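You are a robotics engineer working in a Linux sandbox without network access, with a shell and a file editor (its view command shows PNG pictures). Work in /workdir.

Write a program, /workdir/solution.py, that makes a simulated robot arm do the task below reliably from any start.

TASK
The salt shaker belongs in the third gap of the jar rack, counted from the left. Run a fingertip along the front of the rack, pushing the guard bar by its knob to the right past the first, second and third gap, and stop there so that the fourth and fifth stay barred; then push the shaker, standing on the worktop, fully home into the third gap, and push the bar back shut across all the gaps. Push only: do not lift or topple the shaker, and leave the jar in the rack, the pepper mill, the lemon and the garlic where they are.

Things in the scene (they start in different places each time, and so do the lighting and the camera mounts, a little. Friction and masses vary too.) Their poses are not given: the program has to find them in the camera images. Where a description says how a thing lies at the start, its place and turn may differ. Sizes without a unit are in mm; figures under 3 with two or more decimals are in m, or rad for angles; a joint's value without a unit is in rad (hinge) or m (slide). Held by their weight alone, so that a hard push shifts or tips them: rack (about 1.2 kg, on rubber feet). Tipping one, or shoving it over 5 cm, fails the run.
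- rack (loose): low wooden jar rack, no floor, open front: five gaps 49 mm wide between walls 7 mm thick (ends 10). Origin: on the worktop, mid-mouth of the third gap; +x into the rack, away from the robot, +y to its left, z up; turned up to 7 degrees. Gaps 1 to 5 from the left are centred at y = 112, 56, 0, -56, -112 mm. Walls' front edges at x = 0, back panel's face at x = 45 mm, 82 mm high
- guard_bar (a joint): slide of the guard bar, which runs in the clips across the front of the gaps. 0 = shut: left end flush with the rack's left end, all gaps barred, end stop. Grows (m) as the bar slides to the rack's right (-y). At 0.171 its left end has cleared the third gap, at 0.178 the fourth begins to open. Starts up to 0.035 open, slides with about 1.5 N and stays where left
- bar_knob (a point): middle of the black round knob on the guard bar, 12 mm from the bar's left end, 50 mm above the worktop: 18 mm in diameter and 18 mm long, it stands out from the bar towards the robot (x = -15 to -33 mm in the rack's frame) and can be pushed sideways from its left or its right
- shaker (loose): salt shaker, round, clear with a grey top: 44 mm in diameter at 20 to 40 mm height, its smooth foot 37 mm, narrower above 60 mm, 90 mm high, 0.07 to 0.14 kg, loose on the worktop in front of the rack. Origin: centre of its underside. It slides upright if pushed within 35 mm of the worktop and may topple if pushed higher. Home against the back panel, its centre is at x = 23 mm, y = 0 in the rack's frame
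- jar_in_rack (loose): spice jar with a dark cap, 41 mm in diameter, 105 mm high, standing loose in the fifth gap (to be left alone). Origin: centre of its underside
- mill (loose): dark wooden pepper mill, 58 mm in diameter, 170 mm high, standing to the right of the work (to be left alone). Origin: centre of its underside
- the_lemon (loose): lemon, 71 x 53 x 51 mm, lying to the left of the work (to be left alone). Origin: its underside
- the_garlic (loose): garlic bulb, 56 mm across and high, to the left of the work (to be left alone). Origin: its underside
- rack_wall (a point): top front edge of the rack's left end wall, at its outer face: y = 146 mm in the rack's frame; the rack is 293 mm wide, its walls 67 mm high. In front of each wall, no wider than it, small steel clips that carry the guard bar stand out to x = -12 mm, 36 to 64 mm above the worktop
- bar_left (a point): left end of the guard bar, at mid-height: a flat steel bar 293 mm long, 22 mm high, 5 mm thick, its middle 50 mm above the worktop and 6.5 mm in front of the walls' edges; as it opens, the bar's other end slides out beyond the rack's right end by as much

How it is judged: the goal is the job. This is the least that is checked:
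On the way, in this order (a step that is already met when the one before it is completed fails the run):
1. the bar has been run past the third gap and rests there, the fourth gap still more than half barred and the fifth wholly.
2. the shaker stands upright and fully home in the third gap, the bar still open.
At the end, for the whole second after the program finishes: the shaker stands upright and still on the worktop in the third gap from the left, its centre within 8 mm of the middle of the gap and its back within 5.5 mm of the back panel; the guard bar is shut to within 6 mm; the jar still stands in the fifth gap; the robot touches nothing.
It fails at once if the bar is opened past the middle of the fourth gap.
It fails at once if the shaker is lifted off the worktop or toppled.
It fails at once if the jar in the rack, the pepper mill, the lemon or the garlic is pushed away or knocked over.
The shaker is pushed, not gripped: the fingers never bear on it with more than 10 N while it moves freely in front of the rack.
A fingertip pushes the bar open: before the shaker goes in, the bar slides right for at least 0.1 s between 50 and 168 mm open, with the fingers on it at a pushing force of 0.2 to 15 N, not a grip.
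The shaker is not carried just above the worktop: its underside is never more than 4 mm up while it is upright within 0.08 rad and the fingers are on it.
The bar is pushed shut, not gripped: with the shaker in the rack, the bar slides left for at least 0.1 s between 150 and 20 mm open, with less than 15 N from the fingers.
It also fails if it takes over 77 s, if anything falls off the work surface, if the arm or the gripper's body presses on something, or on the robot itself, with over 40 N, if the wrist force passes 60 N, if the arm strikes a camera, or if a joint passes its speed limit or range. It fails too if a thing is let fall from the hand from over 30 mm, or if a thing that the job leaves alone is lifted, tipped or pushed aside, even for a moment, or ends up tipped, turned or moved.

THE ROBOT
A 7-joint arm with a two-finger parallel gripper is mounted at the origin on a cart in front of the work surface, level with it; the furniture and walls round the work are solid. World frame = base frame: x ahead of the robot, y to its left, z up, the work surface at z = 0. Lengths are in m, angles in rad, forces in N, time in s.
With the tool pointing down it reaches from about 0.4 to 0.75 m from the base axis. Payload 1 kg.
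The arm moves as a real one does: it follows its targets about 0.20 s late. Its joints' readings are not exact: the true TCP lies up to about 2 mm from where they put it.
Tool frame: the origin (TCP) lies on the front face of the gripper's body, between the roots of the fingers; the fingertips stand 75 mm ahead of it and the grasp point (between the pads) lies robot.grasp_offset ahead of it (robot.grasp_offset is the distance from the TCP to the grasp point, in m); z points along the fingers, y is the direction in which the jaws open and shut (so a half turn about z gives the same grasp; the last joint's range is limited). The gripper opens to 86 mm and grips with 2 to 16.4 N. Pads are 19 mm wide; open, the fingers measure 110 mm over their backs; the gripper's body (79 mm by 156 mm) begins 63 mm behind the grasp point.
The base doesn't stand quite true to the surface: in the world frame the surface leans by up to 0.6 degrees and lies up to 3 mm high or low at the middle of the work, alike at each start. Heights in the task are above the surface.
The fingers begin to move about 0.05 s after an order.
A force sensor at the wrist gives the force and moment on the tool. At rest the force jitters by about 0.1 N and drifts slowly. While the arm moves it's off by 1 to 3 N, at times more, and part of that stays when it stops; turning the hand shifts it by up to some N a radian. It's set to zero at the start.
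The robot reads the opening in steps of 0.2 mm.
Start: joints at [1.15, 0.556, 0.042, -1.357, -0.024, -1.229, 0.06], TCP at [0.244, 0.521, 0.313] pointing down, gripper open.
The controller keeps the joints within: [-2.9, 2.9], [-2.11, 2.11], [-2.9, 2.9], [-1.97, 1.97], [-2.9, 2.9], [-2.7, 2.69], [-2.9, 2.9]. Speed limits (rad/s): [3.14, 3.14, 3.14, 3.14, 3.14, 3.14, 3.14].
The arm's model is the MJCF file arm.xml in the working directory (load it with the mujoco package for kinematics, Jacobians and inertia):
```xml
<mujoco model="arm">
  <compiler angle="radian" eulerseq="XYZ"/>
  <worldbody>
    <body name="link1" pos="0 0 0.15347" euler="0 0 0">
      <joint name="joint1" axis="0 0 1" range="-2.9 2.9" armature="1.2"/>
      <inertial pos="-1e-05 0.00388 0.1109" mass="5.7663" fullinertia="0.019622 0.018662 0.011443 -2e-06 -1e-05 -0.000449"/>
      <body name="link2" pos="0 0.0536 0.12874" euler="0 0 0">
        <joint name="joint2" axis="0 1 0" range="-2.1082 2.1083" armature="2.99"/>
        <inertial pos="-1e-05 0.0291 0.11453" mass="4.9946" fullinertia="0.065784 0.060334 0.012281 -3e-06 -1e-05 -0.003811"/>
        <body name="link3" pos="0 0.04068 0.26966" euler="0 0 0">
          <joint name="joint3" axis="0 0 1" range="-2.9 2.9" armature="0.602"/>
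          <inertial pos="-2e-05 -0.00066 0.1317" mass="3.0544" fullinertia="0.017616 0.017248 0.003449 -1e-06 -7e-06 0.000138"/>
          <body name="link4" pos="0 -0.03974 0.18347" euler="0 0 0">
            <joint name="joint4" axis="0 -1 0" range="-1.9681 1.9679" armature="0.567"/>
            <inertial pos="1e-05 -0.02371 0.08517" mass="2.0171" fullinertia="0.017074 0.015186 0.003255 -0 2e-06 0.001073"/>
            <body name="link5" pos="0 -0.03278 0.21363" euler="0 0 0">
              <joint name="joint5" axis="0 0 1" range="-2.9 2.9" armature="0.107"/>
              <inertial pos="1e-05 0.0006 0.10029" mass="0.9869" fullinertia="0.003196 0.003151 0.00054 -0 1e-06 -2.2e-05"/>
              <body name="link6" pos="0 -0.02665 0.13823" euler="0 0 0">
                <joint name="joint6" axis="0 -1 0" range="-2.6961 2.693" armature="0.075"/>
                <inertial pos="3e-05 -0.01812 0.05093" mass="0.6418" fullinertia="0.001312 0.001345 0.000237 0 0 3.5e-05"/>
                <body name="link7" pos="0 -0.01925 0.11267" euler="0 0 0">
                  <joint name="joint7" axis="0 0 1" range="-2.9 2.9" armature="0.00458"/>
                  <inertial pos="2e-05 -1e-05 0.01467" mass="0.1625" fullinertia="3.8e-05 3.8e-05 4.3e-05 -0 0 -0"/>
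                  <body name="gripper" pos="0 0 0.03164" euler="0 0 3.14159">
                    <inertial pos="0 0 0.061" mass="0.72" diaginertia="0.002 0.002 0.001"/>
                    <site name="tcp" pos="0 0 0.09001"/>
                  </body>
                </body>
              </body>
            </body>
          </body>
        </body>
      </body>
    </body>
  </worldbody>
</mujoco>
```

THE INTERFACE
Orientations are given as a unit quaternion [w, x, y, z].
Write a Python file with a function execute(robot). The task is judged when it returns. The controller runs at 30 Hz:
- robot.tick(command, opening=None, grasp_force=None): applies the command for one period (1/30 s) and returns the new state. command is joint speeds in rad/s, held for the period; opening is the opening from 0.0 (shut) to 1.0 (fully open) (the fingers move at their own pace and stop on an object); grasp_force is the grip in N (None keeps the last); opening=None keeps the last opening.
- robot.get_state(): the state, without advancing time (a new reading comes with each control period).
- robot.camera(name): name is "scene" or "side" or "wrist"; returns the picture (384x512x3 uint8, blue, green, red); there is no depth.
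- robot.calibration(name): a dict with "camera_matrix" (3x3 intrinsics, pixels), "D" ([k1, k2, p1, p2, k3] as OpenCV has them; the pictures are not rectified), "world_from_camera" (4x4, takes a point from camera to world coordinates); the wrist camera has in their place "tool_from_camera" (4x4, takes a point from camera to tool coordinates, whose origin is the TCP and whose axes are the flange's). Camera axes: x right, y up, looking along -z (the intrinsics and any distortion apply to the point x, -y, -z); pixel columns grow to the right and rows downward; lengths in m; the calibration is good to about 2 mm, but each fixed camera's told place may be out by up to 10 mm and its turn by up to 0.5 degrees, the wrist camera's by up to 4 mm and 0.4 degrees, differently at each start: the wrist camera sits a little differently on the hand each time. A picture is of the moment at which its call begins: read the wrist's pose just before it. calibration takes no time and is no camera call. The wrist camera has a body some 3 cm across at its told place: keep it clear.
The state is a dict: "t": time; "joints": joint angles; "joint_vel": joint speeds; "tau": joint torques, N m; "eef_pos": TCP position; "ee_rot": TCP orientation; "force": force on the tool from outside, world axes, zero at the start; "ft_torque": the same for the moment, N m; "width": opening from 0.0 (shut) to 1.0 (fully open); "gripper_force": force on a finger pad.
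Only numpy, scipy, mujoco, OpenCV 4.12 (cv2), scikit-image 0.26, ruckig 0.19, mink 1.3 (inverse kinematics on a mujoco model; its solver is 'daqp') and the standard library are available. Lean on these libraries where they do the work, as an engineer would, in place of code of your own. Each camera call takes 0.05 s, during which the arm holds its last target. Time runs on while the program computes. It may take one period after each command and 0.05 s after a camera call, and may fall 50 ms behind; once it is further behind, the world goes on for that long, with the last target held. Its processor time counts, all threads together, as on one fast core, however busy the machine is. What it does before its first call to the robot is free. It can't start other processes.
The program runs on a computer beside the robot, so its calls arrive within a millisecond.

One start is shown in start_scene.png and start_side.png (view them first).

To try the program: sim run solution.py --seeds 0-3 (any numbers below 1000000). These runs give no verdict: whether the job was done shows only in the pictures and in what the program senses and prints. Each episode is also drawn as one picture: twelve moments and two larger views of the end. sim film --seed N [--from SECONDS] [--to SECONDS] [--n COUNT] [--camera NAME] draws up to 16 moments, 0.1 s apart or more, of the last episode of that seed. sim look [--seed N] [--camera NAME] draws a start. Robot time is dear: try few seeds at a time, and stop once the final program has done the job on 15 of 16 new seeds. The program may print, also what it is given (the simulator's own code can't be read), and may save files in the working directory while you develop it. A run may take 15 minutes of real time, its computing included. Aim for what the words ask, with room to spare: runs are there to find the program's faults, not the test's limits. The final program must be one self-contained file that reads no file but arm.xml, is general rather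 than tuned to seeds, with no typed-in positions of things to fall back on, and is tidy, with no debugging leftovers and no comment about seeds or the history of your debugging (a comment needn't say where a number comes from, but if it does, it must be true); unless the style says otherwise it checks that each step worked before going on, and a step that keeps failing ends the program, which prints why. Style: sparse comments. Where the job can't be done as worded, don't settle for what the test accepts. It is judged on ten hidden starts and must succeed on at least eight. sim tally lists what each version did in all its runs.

View /workdir/start_scene.png

View /workdir/start_side.png

```bash
cd /workdir; ls -la; sim --help; sim run --help; sim look --help; nproc
```

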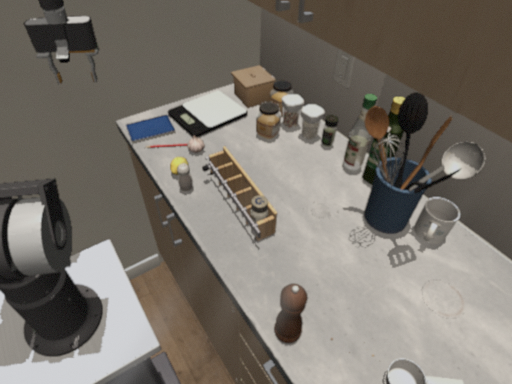

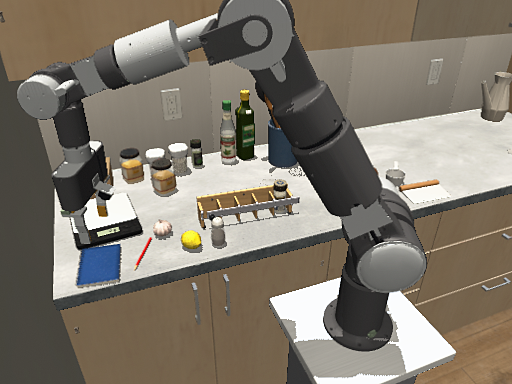

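```text
total 560
drwxr-xr-x  3 agent agent   4096 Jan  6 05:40 .
drwxr-xr-x 23 root  root    4096 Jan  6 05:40 ..
-rw-r--r--  1 agent agent   2420 Jan  1  1970 arm.xml
drwxr-xr-x  2 agent agent   4096 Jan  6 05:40 pics
-rw-r--r--  1 agent agent 285628 Jan  1  1970 start_scene.png
-rw-r--r--  1 agent agent 268385 Jan  1  1970 start_side.png
usage: sim [-h] {run,look,film,tally} ...

positional arguments:
  {run,look,film,tally}

options:
  -h, --help            show this help message and exit
usage: sim run [-h] [--seeds SEEDS] [--film] program

positional arguments:
  program

options:
  -h, --help     show this help message and exit
  --seeds SEEDS
  --film
usage: sim look [-h] [--seed SEED] [--camera CAMERA]

options:
  -h, --help       show this help message and exit
  --seed SEED
  --camera CAMERA
4
```

```bash
cd /workdir; ls -la . pics; cat arm.xml | head -5; sim tally; sim look --seed 1; sim look --seed 2 --camera side; sim look --seed 1 --camera wrist
```

```text
.:
total 560
drwxr-xr-x  3 agent agent   4096 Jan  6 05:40 .
drwxr-xr-x 23 root  root    4096 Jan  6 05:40 ..
-rw-r--r--  1 agent agent   2420 Jan  1  1970 arm.xml
drwxr-xr-x  2 agent agent   4096 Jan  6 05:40 pics
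-rw-r--r--  1 agent agent 285628 Jan  1  1970 start_scene.png
-rw-r--r--  1 agent agent 268385 Jan  1  1970 start_side.png

pics:
total 8
drwxr-xr-x 2 agent agent 4096 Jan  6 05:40 .
drwxr-xr-x 3 agent agent 4096 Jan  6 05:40 ..
<mujoco model="arm">
  <compiler angle="radian" eulerseq="XYZ"/>
  <worldbody>
    <body name="link1" pos="0 0 0.15347" euler="0 0 0">
      <joint name="joint1" axis="0 0 1" range="-2.9 2.9" armature="1.2"/>
no runs yet
picture: /workdir/pics/look_1.png
picture: /workdir/pics/look_2.png
picture: /workdir/pics/look_3.png
```

View /workdir/pics/look_1.png

View /workdir/pics/look_2.png

View /workdir/pics/look_3.png

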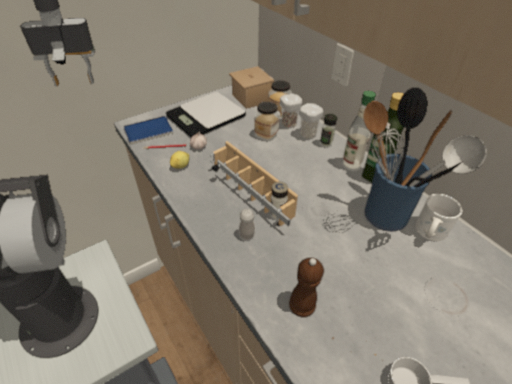

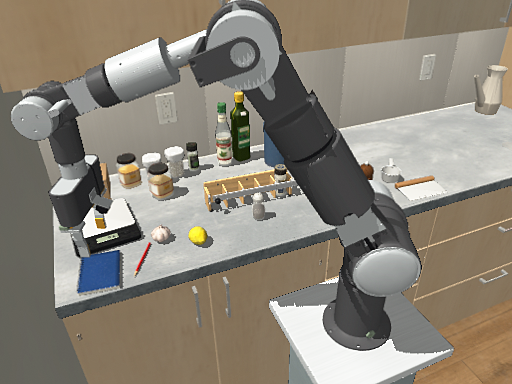

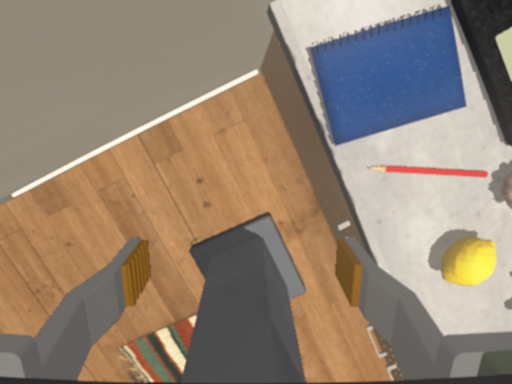

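```bash
cd /workdir; mkdir -p dev; cat > dev/p0.py <<'E'
import numpy as np, cv2
def execute(robot):
    np.set_printoptions(precision=4,suppress=True)
    print(robot.get_state(), robot.grasp_offset)
    for n in ("scene","side","wrist"):
        print(n, robot.calibration(n))
    for i in range(45): s=robot.tick(np.zeros(7),opening=0.0)
    print(s)
    for n in ("scene","side","wrist"):
        cv2.imwrite(f"dev/closed_{n}.png",robot.camera(n))
E
sim run dev/p0.py --seeds 0
```

```text
seed 0: ran (2.95 s)
  peaks (forces smoothed over 0.04 s; joint_speed as a share of its limit): {'wrist_N': 0.13, 'joint_speed': 0.0}
  printed:
    {'t': 0.0, 'joints': array([ 1.1496,  0.5559,  0.0436, -1.3571, -0.0216, -1.2294,  0.0603]), 'joint_vel': array([-0.0069, -0.0011, -0.0043,  0.0007, -0.0023,  0.0024,  0.0002]), 'tau': array([ -0.2035, -39.9346,  -1.761 ,  12.5888,  -0.6331,  -0.0128,
             0.0066]), 'eef_pos': array([0.2427, 0.5212, 0.3131]), 'ee_rot': array([-0.001 ,  0.8436,  0.5369, -0.0009]), 'force': array([0., 0., 0.]), 'ft_torque': array([-0.0021, -0.0014, -0.0032]), 'gripper_force': 0.0, 'width': 0.9989010989010989} 0.0634
    scene {'camera_matrix': array([[361.4523,   0.    , 248.34  ],
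           [  0.    , 361.4523, 190.9243],
           [  0.    ,   0.    ,   1.    ]]), 'D': array([-0.0305,  0.    ,  0.    ,  0.    ,  0.    ]), 'world_from_camera': array([[ 0.8361,  0.4032, -0.372 ,  0.1303],
           [-0.5477,  0.5763, -0.6065, -0.5293],
           [-0.0301,  0.7108,  0.7027,  0.7137],
           [ 0.    ,  0.    ,  0.    ,  1.    ]])}
    side {'camera_matrix': array([[425.3987,   0.    , 256.5832],
           [  0.    , 425.3987, 192.7052],
           [  0.    ,   0.    ,   1.    ]]), 'D': array([-0.0352,  0.    ,  0.    ,  0.    ,  0.    ]), 'world_from_camera': array([[-0.4008,  0.4892, -0.7746, -0.5537],
           [-0.9161, -0.2271,  0.3306,  0.464 ],
           [-0.0142,  0.8421,  0.5391,  0.78  ],
           [ 0.    ,  0.    ,  0.    ,  1.    ]])}
    wrist {'camera_matrix': array([[344.0574,   0.    , 248.2185],
           [  0.    , 344.0574, 190.69  ],
           [  0.    ,   0.    ,   1.    ]]), 'D': array([-0.0656,  0.    ,  0.    ,  0.    ,  0.    ]), 'tool_from_camera': array([[-0.0013,  0.9662,  0.2578,  0.0675],
           [ 1.    ,  0.0014, -0.0002,  0.0004],
           [-0.0006,  0.2578, -0.9662, -0.0699],
           [ 0.    ,  0.    ,  0.    ,  1.    ]])}
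    {'t': 1.5, 'joints': array([ 1.1497,  0.5558,  0.0436, -1.3569, -0.0216, -1.2293,  0.0603]), 'joint_vel': array([-0.001 ,  0.0007,  0.0006,  0.0002, -0.0005,  0.    ,  0.001 ]), 'tau': array([ -0.2024, -39.9898,  -1.7626,  12.5982,  -0.6256,  -0.0115,
            -0.0032]), 'eef_pos': array([0.2427, 0.5213, 0.3132]), 'ee_rot': array([-0.0011,  0.8436,  0.537 , -0.0008]), 'force': array([-0.1008,  0.1419, -0.1252]), 'ft_torque': array([ 0.0004, -0.0026, -0.0104]), 'gripper_force': 0.0, 'width': 0.004722936637830254}
seed 0 drawn, picture: /workdir/pics/film_1_0.png
1 run
```

```bash
cd /workdir; python3 -c "
import cv2,numpy as np
a=cv2.imread('dev/closed_scene.png')[0:110,0:130];b=cv2.imread('dev/closed_side.png')[140:250,30:160];c=cv2.imread('dev/closed_wrist.png')
f=lambda i:cv2.resize(i,(512,433),interpolation=cv2.INTER_CUBIC)
cv2.imwrite('dev/v.png',np.vstack([np.hstack([f(a),f(b)]),cv2.resize(c,None,fx=2,fy=2,interpolation=cv2.INTER_CUBIC)]))"
```

View /workdir/dev/v.png

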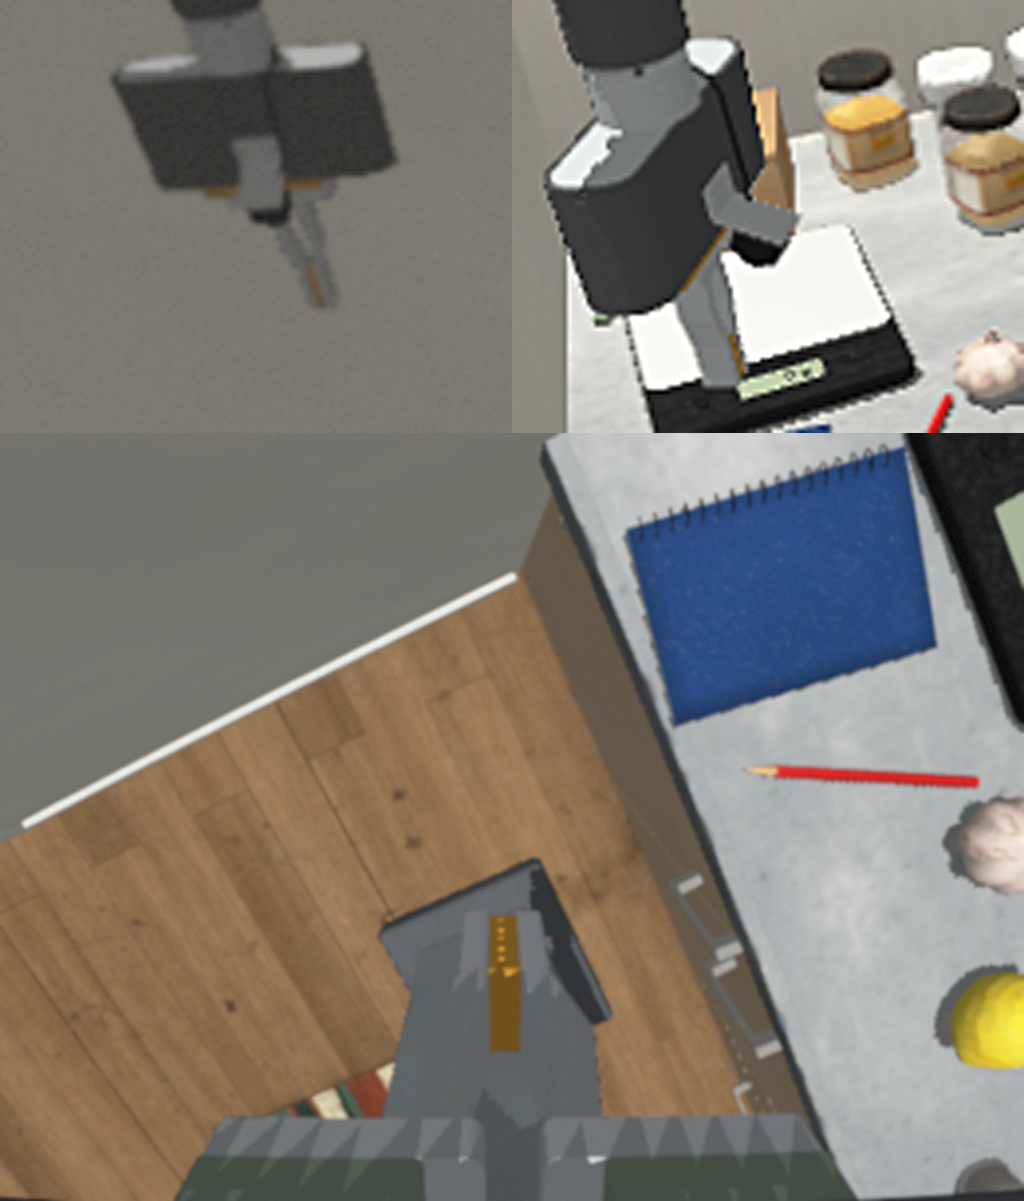

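```bash
cd /workdir; for s in 0 1 2 3 4 5 6 7 8 9 10 11; do p=$(sim look --seed $s --camera scene | awk '{print $2}'); cp $p dev/look_scene_$s.png; done
cat > dev/ortho.py <<'E'
import cv2,numpy as np
K=np.array([[361.45,0,248.34],[0,361.45,190.92],[0,0,1]]);D=np.array([-.0305,0,0,0,0])
T=np.array([[0.8361,0.4032,-0.372,0.1303],[-0.5477,0.5763,-0.6065,-0.5293],[-0.0301,0.7108,0.7027,0.7137],[0,0,0,1]])
xs=np.arange(.8,.35,-.0016);ys=np.arange(.4,-.4,-.0016)
X,Y=np.meshgrid(xs,ys,indexing='ij');P=np.stack([X,Y,0*X],-1).reshape(-1,3)
c=(P-T[:3,3])@T[:3,:3]*[1,-1,-1]
uv=cv2.projectPoints(c,np.zeros(3),np.zeros(3),K,D)[0].reshape(*X.shape,2).astype('f4')
o=[]
for s in range(12):
    im=cv2.remap(cv2.imread(f'dev/look_scene_{s}.png'),uv,None,cv2.INTER_CUBIC)
    for x in (.4,.5,.6,.7): r=int((.8-x)/.0016);im[r,::4]=(0,0,255);cv2.putText(im,str(x),(0,r),0,.4,(0,0,255))
    for y in np.arange(-.3,.31,.1): im[::4,int((.4-y)/.0016)]=(255,0,0) if abs(y)>.01 else (0,255,0)
    o.append(im)
cv2.imwrite('dev/v.png',np.vstack([np.hstack(o[i:i+3]) for i in range(0,12,3)]))
E
python3 dev/ortho.py
```

View /workdir/dev/v.png

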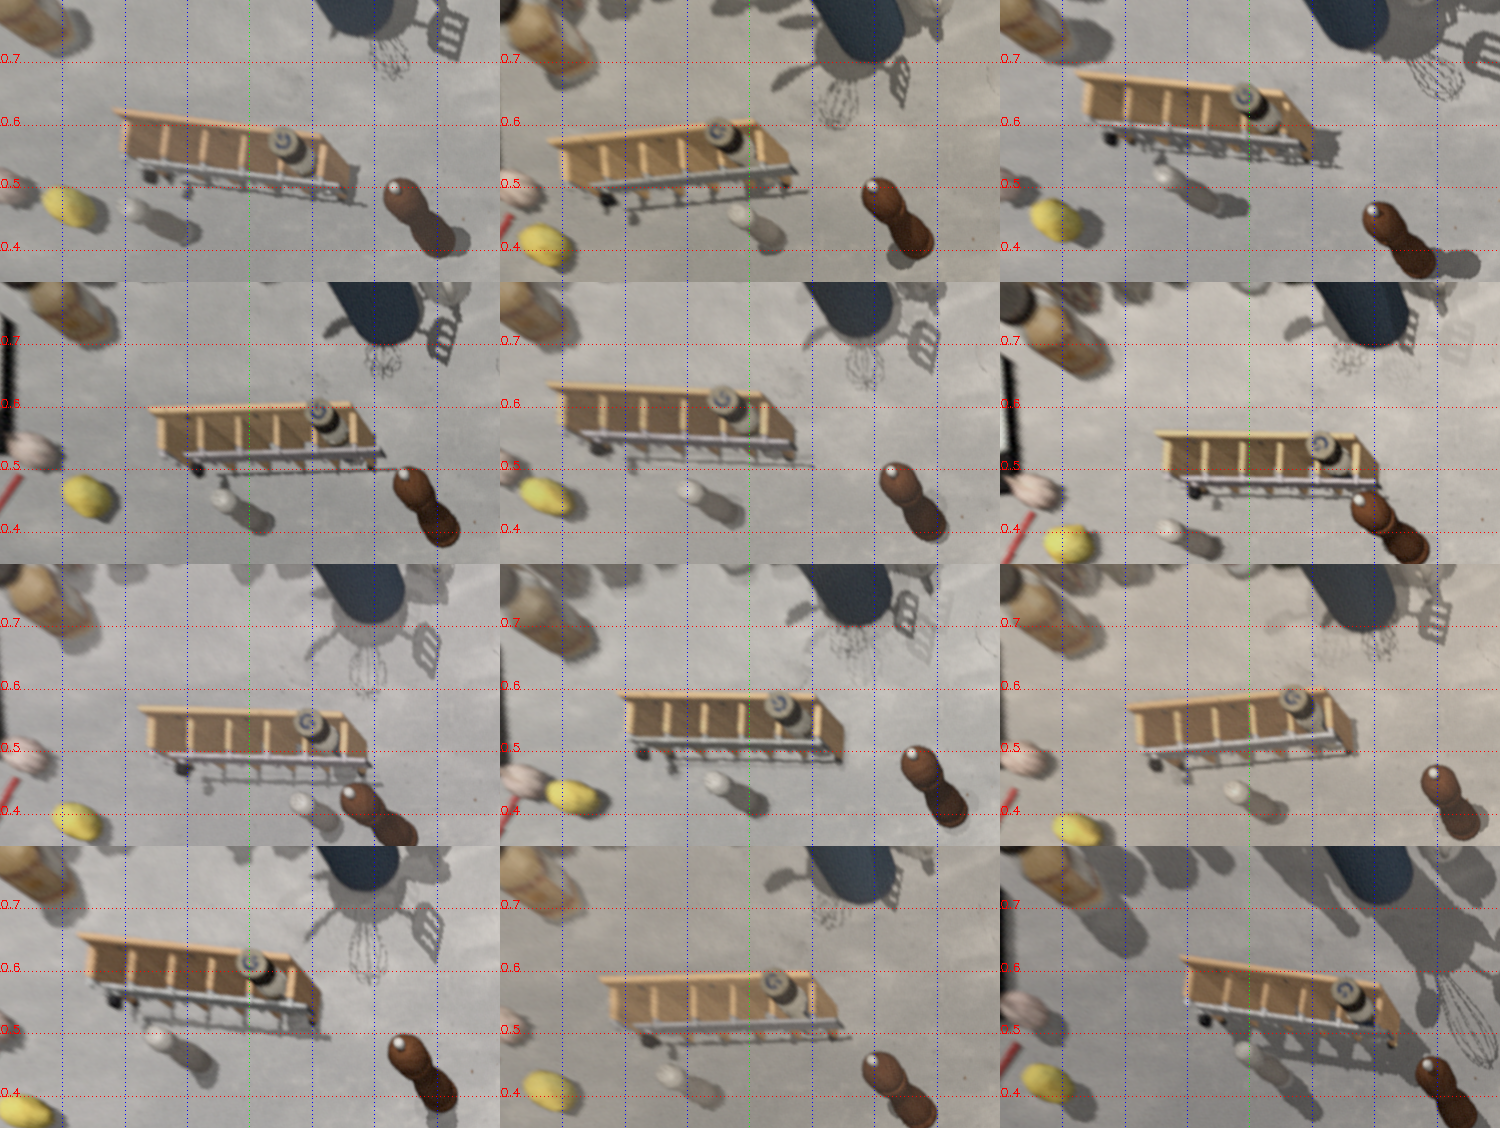

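```bash
cd /workdir; cat > dev/reach.py <<'E'
import mujoco,numpy as np
from scipy.optimize import minimize
np.set_printoptions(precision=3,suppress=True,linewidth=200)
m=mujoco.MjModel.from_xml_path('arm.xml');d=mujoco.MjData(m)
def fk(q):
    d.qpos[:]=q;mujoco.mj_kinematics(m,d);R=d.site_xmat[0].reshape(3,3).copy();return d.site_xpos[0]+.075*R[:,2],R
lim=np.array([2.85,2.05,2.85,1.94,2.85,2.65,2.85])
for tilt in (-10,0,10,20):
  z=np.array([np.sin(np.radians(tilt)),0,-np.cos(np.radians(tilt))])
  for q3 in (-1.5,-1.2,-.9,-.6,-.3,0,.3,.6,.9,1.2,1.5):
    q0=np.array([-q3*.6,.7+abs(q3)*.4,q3,-1.9,-q3*.8,-.7-abs(q3)*.5,0])
    r=minimize(lambda q:fk(q)[0][0],q0,bounds=list(zip(-lim,lim)),method='SLSQP',constraints={'type':'eq','fun':lambda q:np.r_[fk(q)[0][1],fk(q)[0][2]-.025,(fk(q)[1][:,2]-z)[:2],q[2]-q3]})
    fk(r.x);print(tilt,q3,r.success,round(r.fun,3),r.x,'elbow',d.xpos[4],'wrist',d.xpos[6])
E
python3 dev/reach.py
```

```text
-10 -1.5 True 0.308 [ 0.662  1.599 -1.5   -1.94   1.456 -1.566 -0.   ] elbow [0.302 0.351 0.309] wrist [0.38  0.006 0.326]
-10 -1.2 True 0.31 [ 0.678  1.292 -1.2   -1.94   1.254 -1.205 -0.   ] elbow [0.281 0.329 0.442] wrist [0.381 0.009 0.327]
-10 -0.9 True 0.322 [ 0.601  1.031 -0.9   -1.94   0.985 -0.924 -0.   ] elbow [0.268 0.268 0.542] wrist [0.391 0.012 0.327]
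-10 -0.6 True 0.345 [ 0.455  0.849 -0.6   -1.94   0.661 -0.758 -0.   ] elbow [0.265 0.198 0.599] wrist [0.409 0.016 0.328]
-10 -0.3 True 0.374 [ 0.265  0.736 -0.3   -1.94   0.323 -0.692 -0.   ] elbow [0.271 0.132 0.626] wrist [0.433 0.019 0.329]
-10 0 True 0.407 [ 0.052  0.679  0.    -1.94   0.014 -0.697 -0.   ] elbow [0.281 0.069 0.635] wrist [0.459 0.019 0.33 ]
-10 0.3 True 0.438 [-0.165  0.666  0.3   -1.94  -0.248 -0.75   0.   ] elbow [0.294 0.008 0.631] wrist [0.486 0.018 0.331]
-10 0.6 True 0.466 [-0.375  0.694  0.6   -1.94  -0.471 -0.842  0.   ] elbow [ 0.308 -0.055  0.616] wrist [0.51  0.017 0.331]
-10 0.9 True 0.489 [-0.568  0.77   0.9   -1.94  -0.668 -0.976 -0.   ] elbow [ 0.322 -0.123  0.586] wrist [0.531 0.015 0.332]
-10 1.2 True 0.507 [-0.731  0.909  1.2   -1.94  -0.85  -1.17  -0.   ] elbow [ 0.336 -0.194  0.532] wrist [0.546 0.013 0.332]
-10 1.5 True 0.519 [-0.847  1.126  1.5   -1.94  -1.022 -1.446 -0.   ] elbow [ 0.351 -0.259  0.441] wrist [0.556 0.01  0.332]
0 -1.5 True 0.359 [ 0.665  1.562 -1.5   -1.94   1.588 -1.501 -0.   ] elbow [0.3   0.351 0.326] wrist [0.378 0.006 0.334]
0 -1.2 True 0.361 [ 0.675  1.256 -1.2   -1.94   1.388 -1.123  0.   ] elbow [0.277 0.325 0.458] wrist [0.379 0.008 0.334]
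0 -0.9 True 0.372 [ 0.595  1.001 -0.9   -1.94   1.126 -0.819 -0.   ] elbow [0.263 0.262 0.553] wrist [0.388 0.011 0.334]
0 -0.6 True 0.393 [ 0.45   0.826 -0.6   -1.94   0.788 -0.626 -0.   ] elbow [0.26  0.194 0.606] wrist [0.405 0.015 0.334]
0 -0.3 True 0.425 [ 0.264  0.721 -0.3   -1.94   0.391 -0.537  0.   ] elbow [0.266 0.13  0.63 ] wrist [0.43  0.018 0.334]
0 0 True 0.46 [ 0.052  0.669  0.    -1.94  -0.    -0.532  0.   ] elbow [0.278 0.069 0.638] wrist [0.459 0.019 0.334]
0 0.3 True 0.494 [-0.167  0.66   0.3   -1.94  -0.332 -0.589  0.   ] elbow [0.293 0.008 0.633] wrist [0.488 0.018 0.334]
0 0.6 True 0.523 [-0.379  0.692  0.6   -1.94  -0.599 -0.693  0.   ] elbow [ 0.307 -0.056  0.617] wrist [0.512 0.016 0.334]
0 0.9 True 0.546 [-0.573  0.771  0.9   -1.94  -0.817 -0.846 -0.   ] elbow [ 0.322 -0.125  0.585] wrist [0.533 0.014 0.334]
0 1.2 True 0.563 [-0.735  0.912  1.2   -1.94  -1.006 -1.061 -0.   ] elbow [ 0.336 -0.196  0.53 ] wrist [0.548 0.012 0.334]
0 1.5 True 0.574 [-0.848  1.132  1.5   -1.94  -1.179 -1.356 -0.   ] elbow [ 0.351 -0.26   0.439] wrist [0.557 0.01  0.334]
10 -1.5 True 0.413 [ 0.663  1.553 -1.5   -1.94   1.748 -1.449 -0.   ] elbow [0.3   0.351 0.33 ] wrist [0.378 0.005 0.333]
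10 -1.2 True 0.414 [ 0.666  1.247 -1.2   -1.94   1.562 -1.059  0.   ] elbow [0.279 0.321 0.461] wrist [0.378 0.006 0.333]
10 -0.9 True 0.423 [ 0.579  0.994 -0.9   -1.94   1.333 -0.732 -0.   ] elbow [0.265 0.257 0.556] wrist [0.386 0.008 0.333]
10 -0.6 True 0.441 [ 0.434  0.822 -0.6   -1.94   1.011 -0.502  0.   ] elbow [0.261 0.189 0.607] wrist [0.402 0.012 0.332]
10 -0.3 True 0.473 [ 0.258  0.724 -0.3   -1.94   0.542 -0.372  0.   ] elbow [0.267 0.129 0.629] wrist [0.427 0.017 0.331]
10 0 True 0.516 [ 0.052  0.681  0.    -1.94  -0.027 -0.346  0.   ] elbow [0.282 0.069 0.634] wrist [0.461 0.019 0.329]
10 0.3 True 0.555 [-0.172  0.679  0.3   -1.94  -0.502 -0.414  0.   ] elbow [0.299 0.005 0.628] wrist [0.492 0.017 0.328]
10 0.6 True 0.584 [-0.388  0.715  0.6   -1.94  -0.82  -0.545 -0.   ] elbow [ 0.314 -0.062  0.61 ] wrist [0.517 0.014 0.327]
10 0.9 True 0.605 [-0.582  0.798  0.9   -1.94  -1.039 -0.726 -0.   ] elbow [ 0.327 -0.132  0.576] wrist [0.536 0.012 0.327]
10 1.2 True 0.62 [-0.741  0.943  1.2   -1.94  -1.212 -0.967 -0.   ] elbow [ 0.341 -0.203  0.518] wrist [0.55  0.01  0.327]
10 1.5 True 0.629 [-0.849  1.167  1.5   -1.94  -1.37  -1.281  0.   ] elbow [ 0.354 -0.264  0.424] wrist [0.559 0.009 0.327]
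20 -1.5 True 0.468 [ 0.659  1.572 -1.5   -1.94   1.936 -1.411  0.   ] elbow [0.302 0.35  0.321] wrist [0.379 0.005 0.322]
20 -1.2 True 0.467 [ 0.652  1.266 -1.2   -1.94   1.779 -1.025  0.   ] elbow [0.286 0.319 0.453] wrist [0.379 0.004 0.322]
20 -0.9 True 0.474 [ 0.553  1.01  -0.9   -1.94   1.615 -0.686 -0.   ] elbow [0.276 0.252 0.55 ] wrist [0.386 0.004 0.322]
20 -0.6 True 0.488 [ 0.398  0.835 -0.6   -1.94   1.393 -0.422  0.   ] elbow [0.272 0.181 0.603] wrist [0.4   0.006 0.322]
20 -0.3 True 0.513 [ 0.231  0.736 -0.3   -1.94   0.958 -0.228  0.   ] elbow [0.275 0.122 0.626] wrist [0.421 0.012 0.321]
20 0 True 0.573 [ 0.051  0.716  0.    -1.94  -0.127 -0.138  0.   ] elbow [0.294 0.07  0.624] wrist [0.464 0.019 0.315]
20 0.3 True 0.621 [-0.196  0.727  0.3   -1.94  -0.954 -0.241  0.   ] elbow [ 0.315 -0.005  0.613] wrist [0.501 0.012 0.311]
20 0.6 True 0.645 [-0.411  0.765  0.6   -1.94  -1.217 -0.42  -0.   ] elbow [ 0.327 -0.075  0.594] wrist [0.523 0.009 0.31 ]
20 0.9 True 0.662 [-0.597  0.851  0.9   -1.94  -1.358 -0.635  0.   ] elbow [ 0.338 -0.145  0.558] wrist [0.54  0.008 0.31 ]
20 1.2 True 0.675 [-0.749  1.001  1.2   -1.94  -1.472 -0.899 -0.   ] elbow [ 0.348 -0.215  0.496] wrist [0.552 0.008 0.31 ]
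20 1.5 True 0.682 [-0.851  1.229  1.5   -1.94  -1.594 -1.224 -0.   ] elbow [ 0.359 -0.271  0.397] wrist [0.56  0.008 0.31 ]
```

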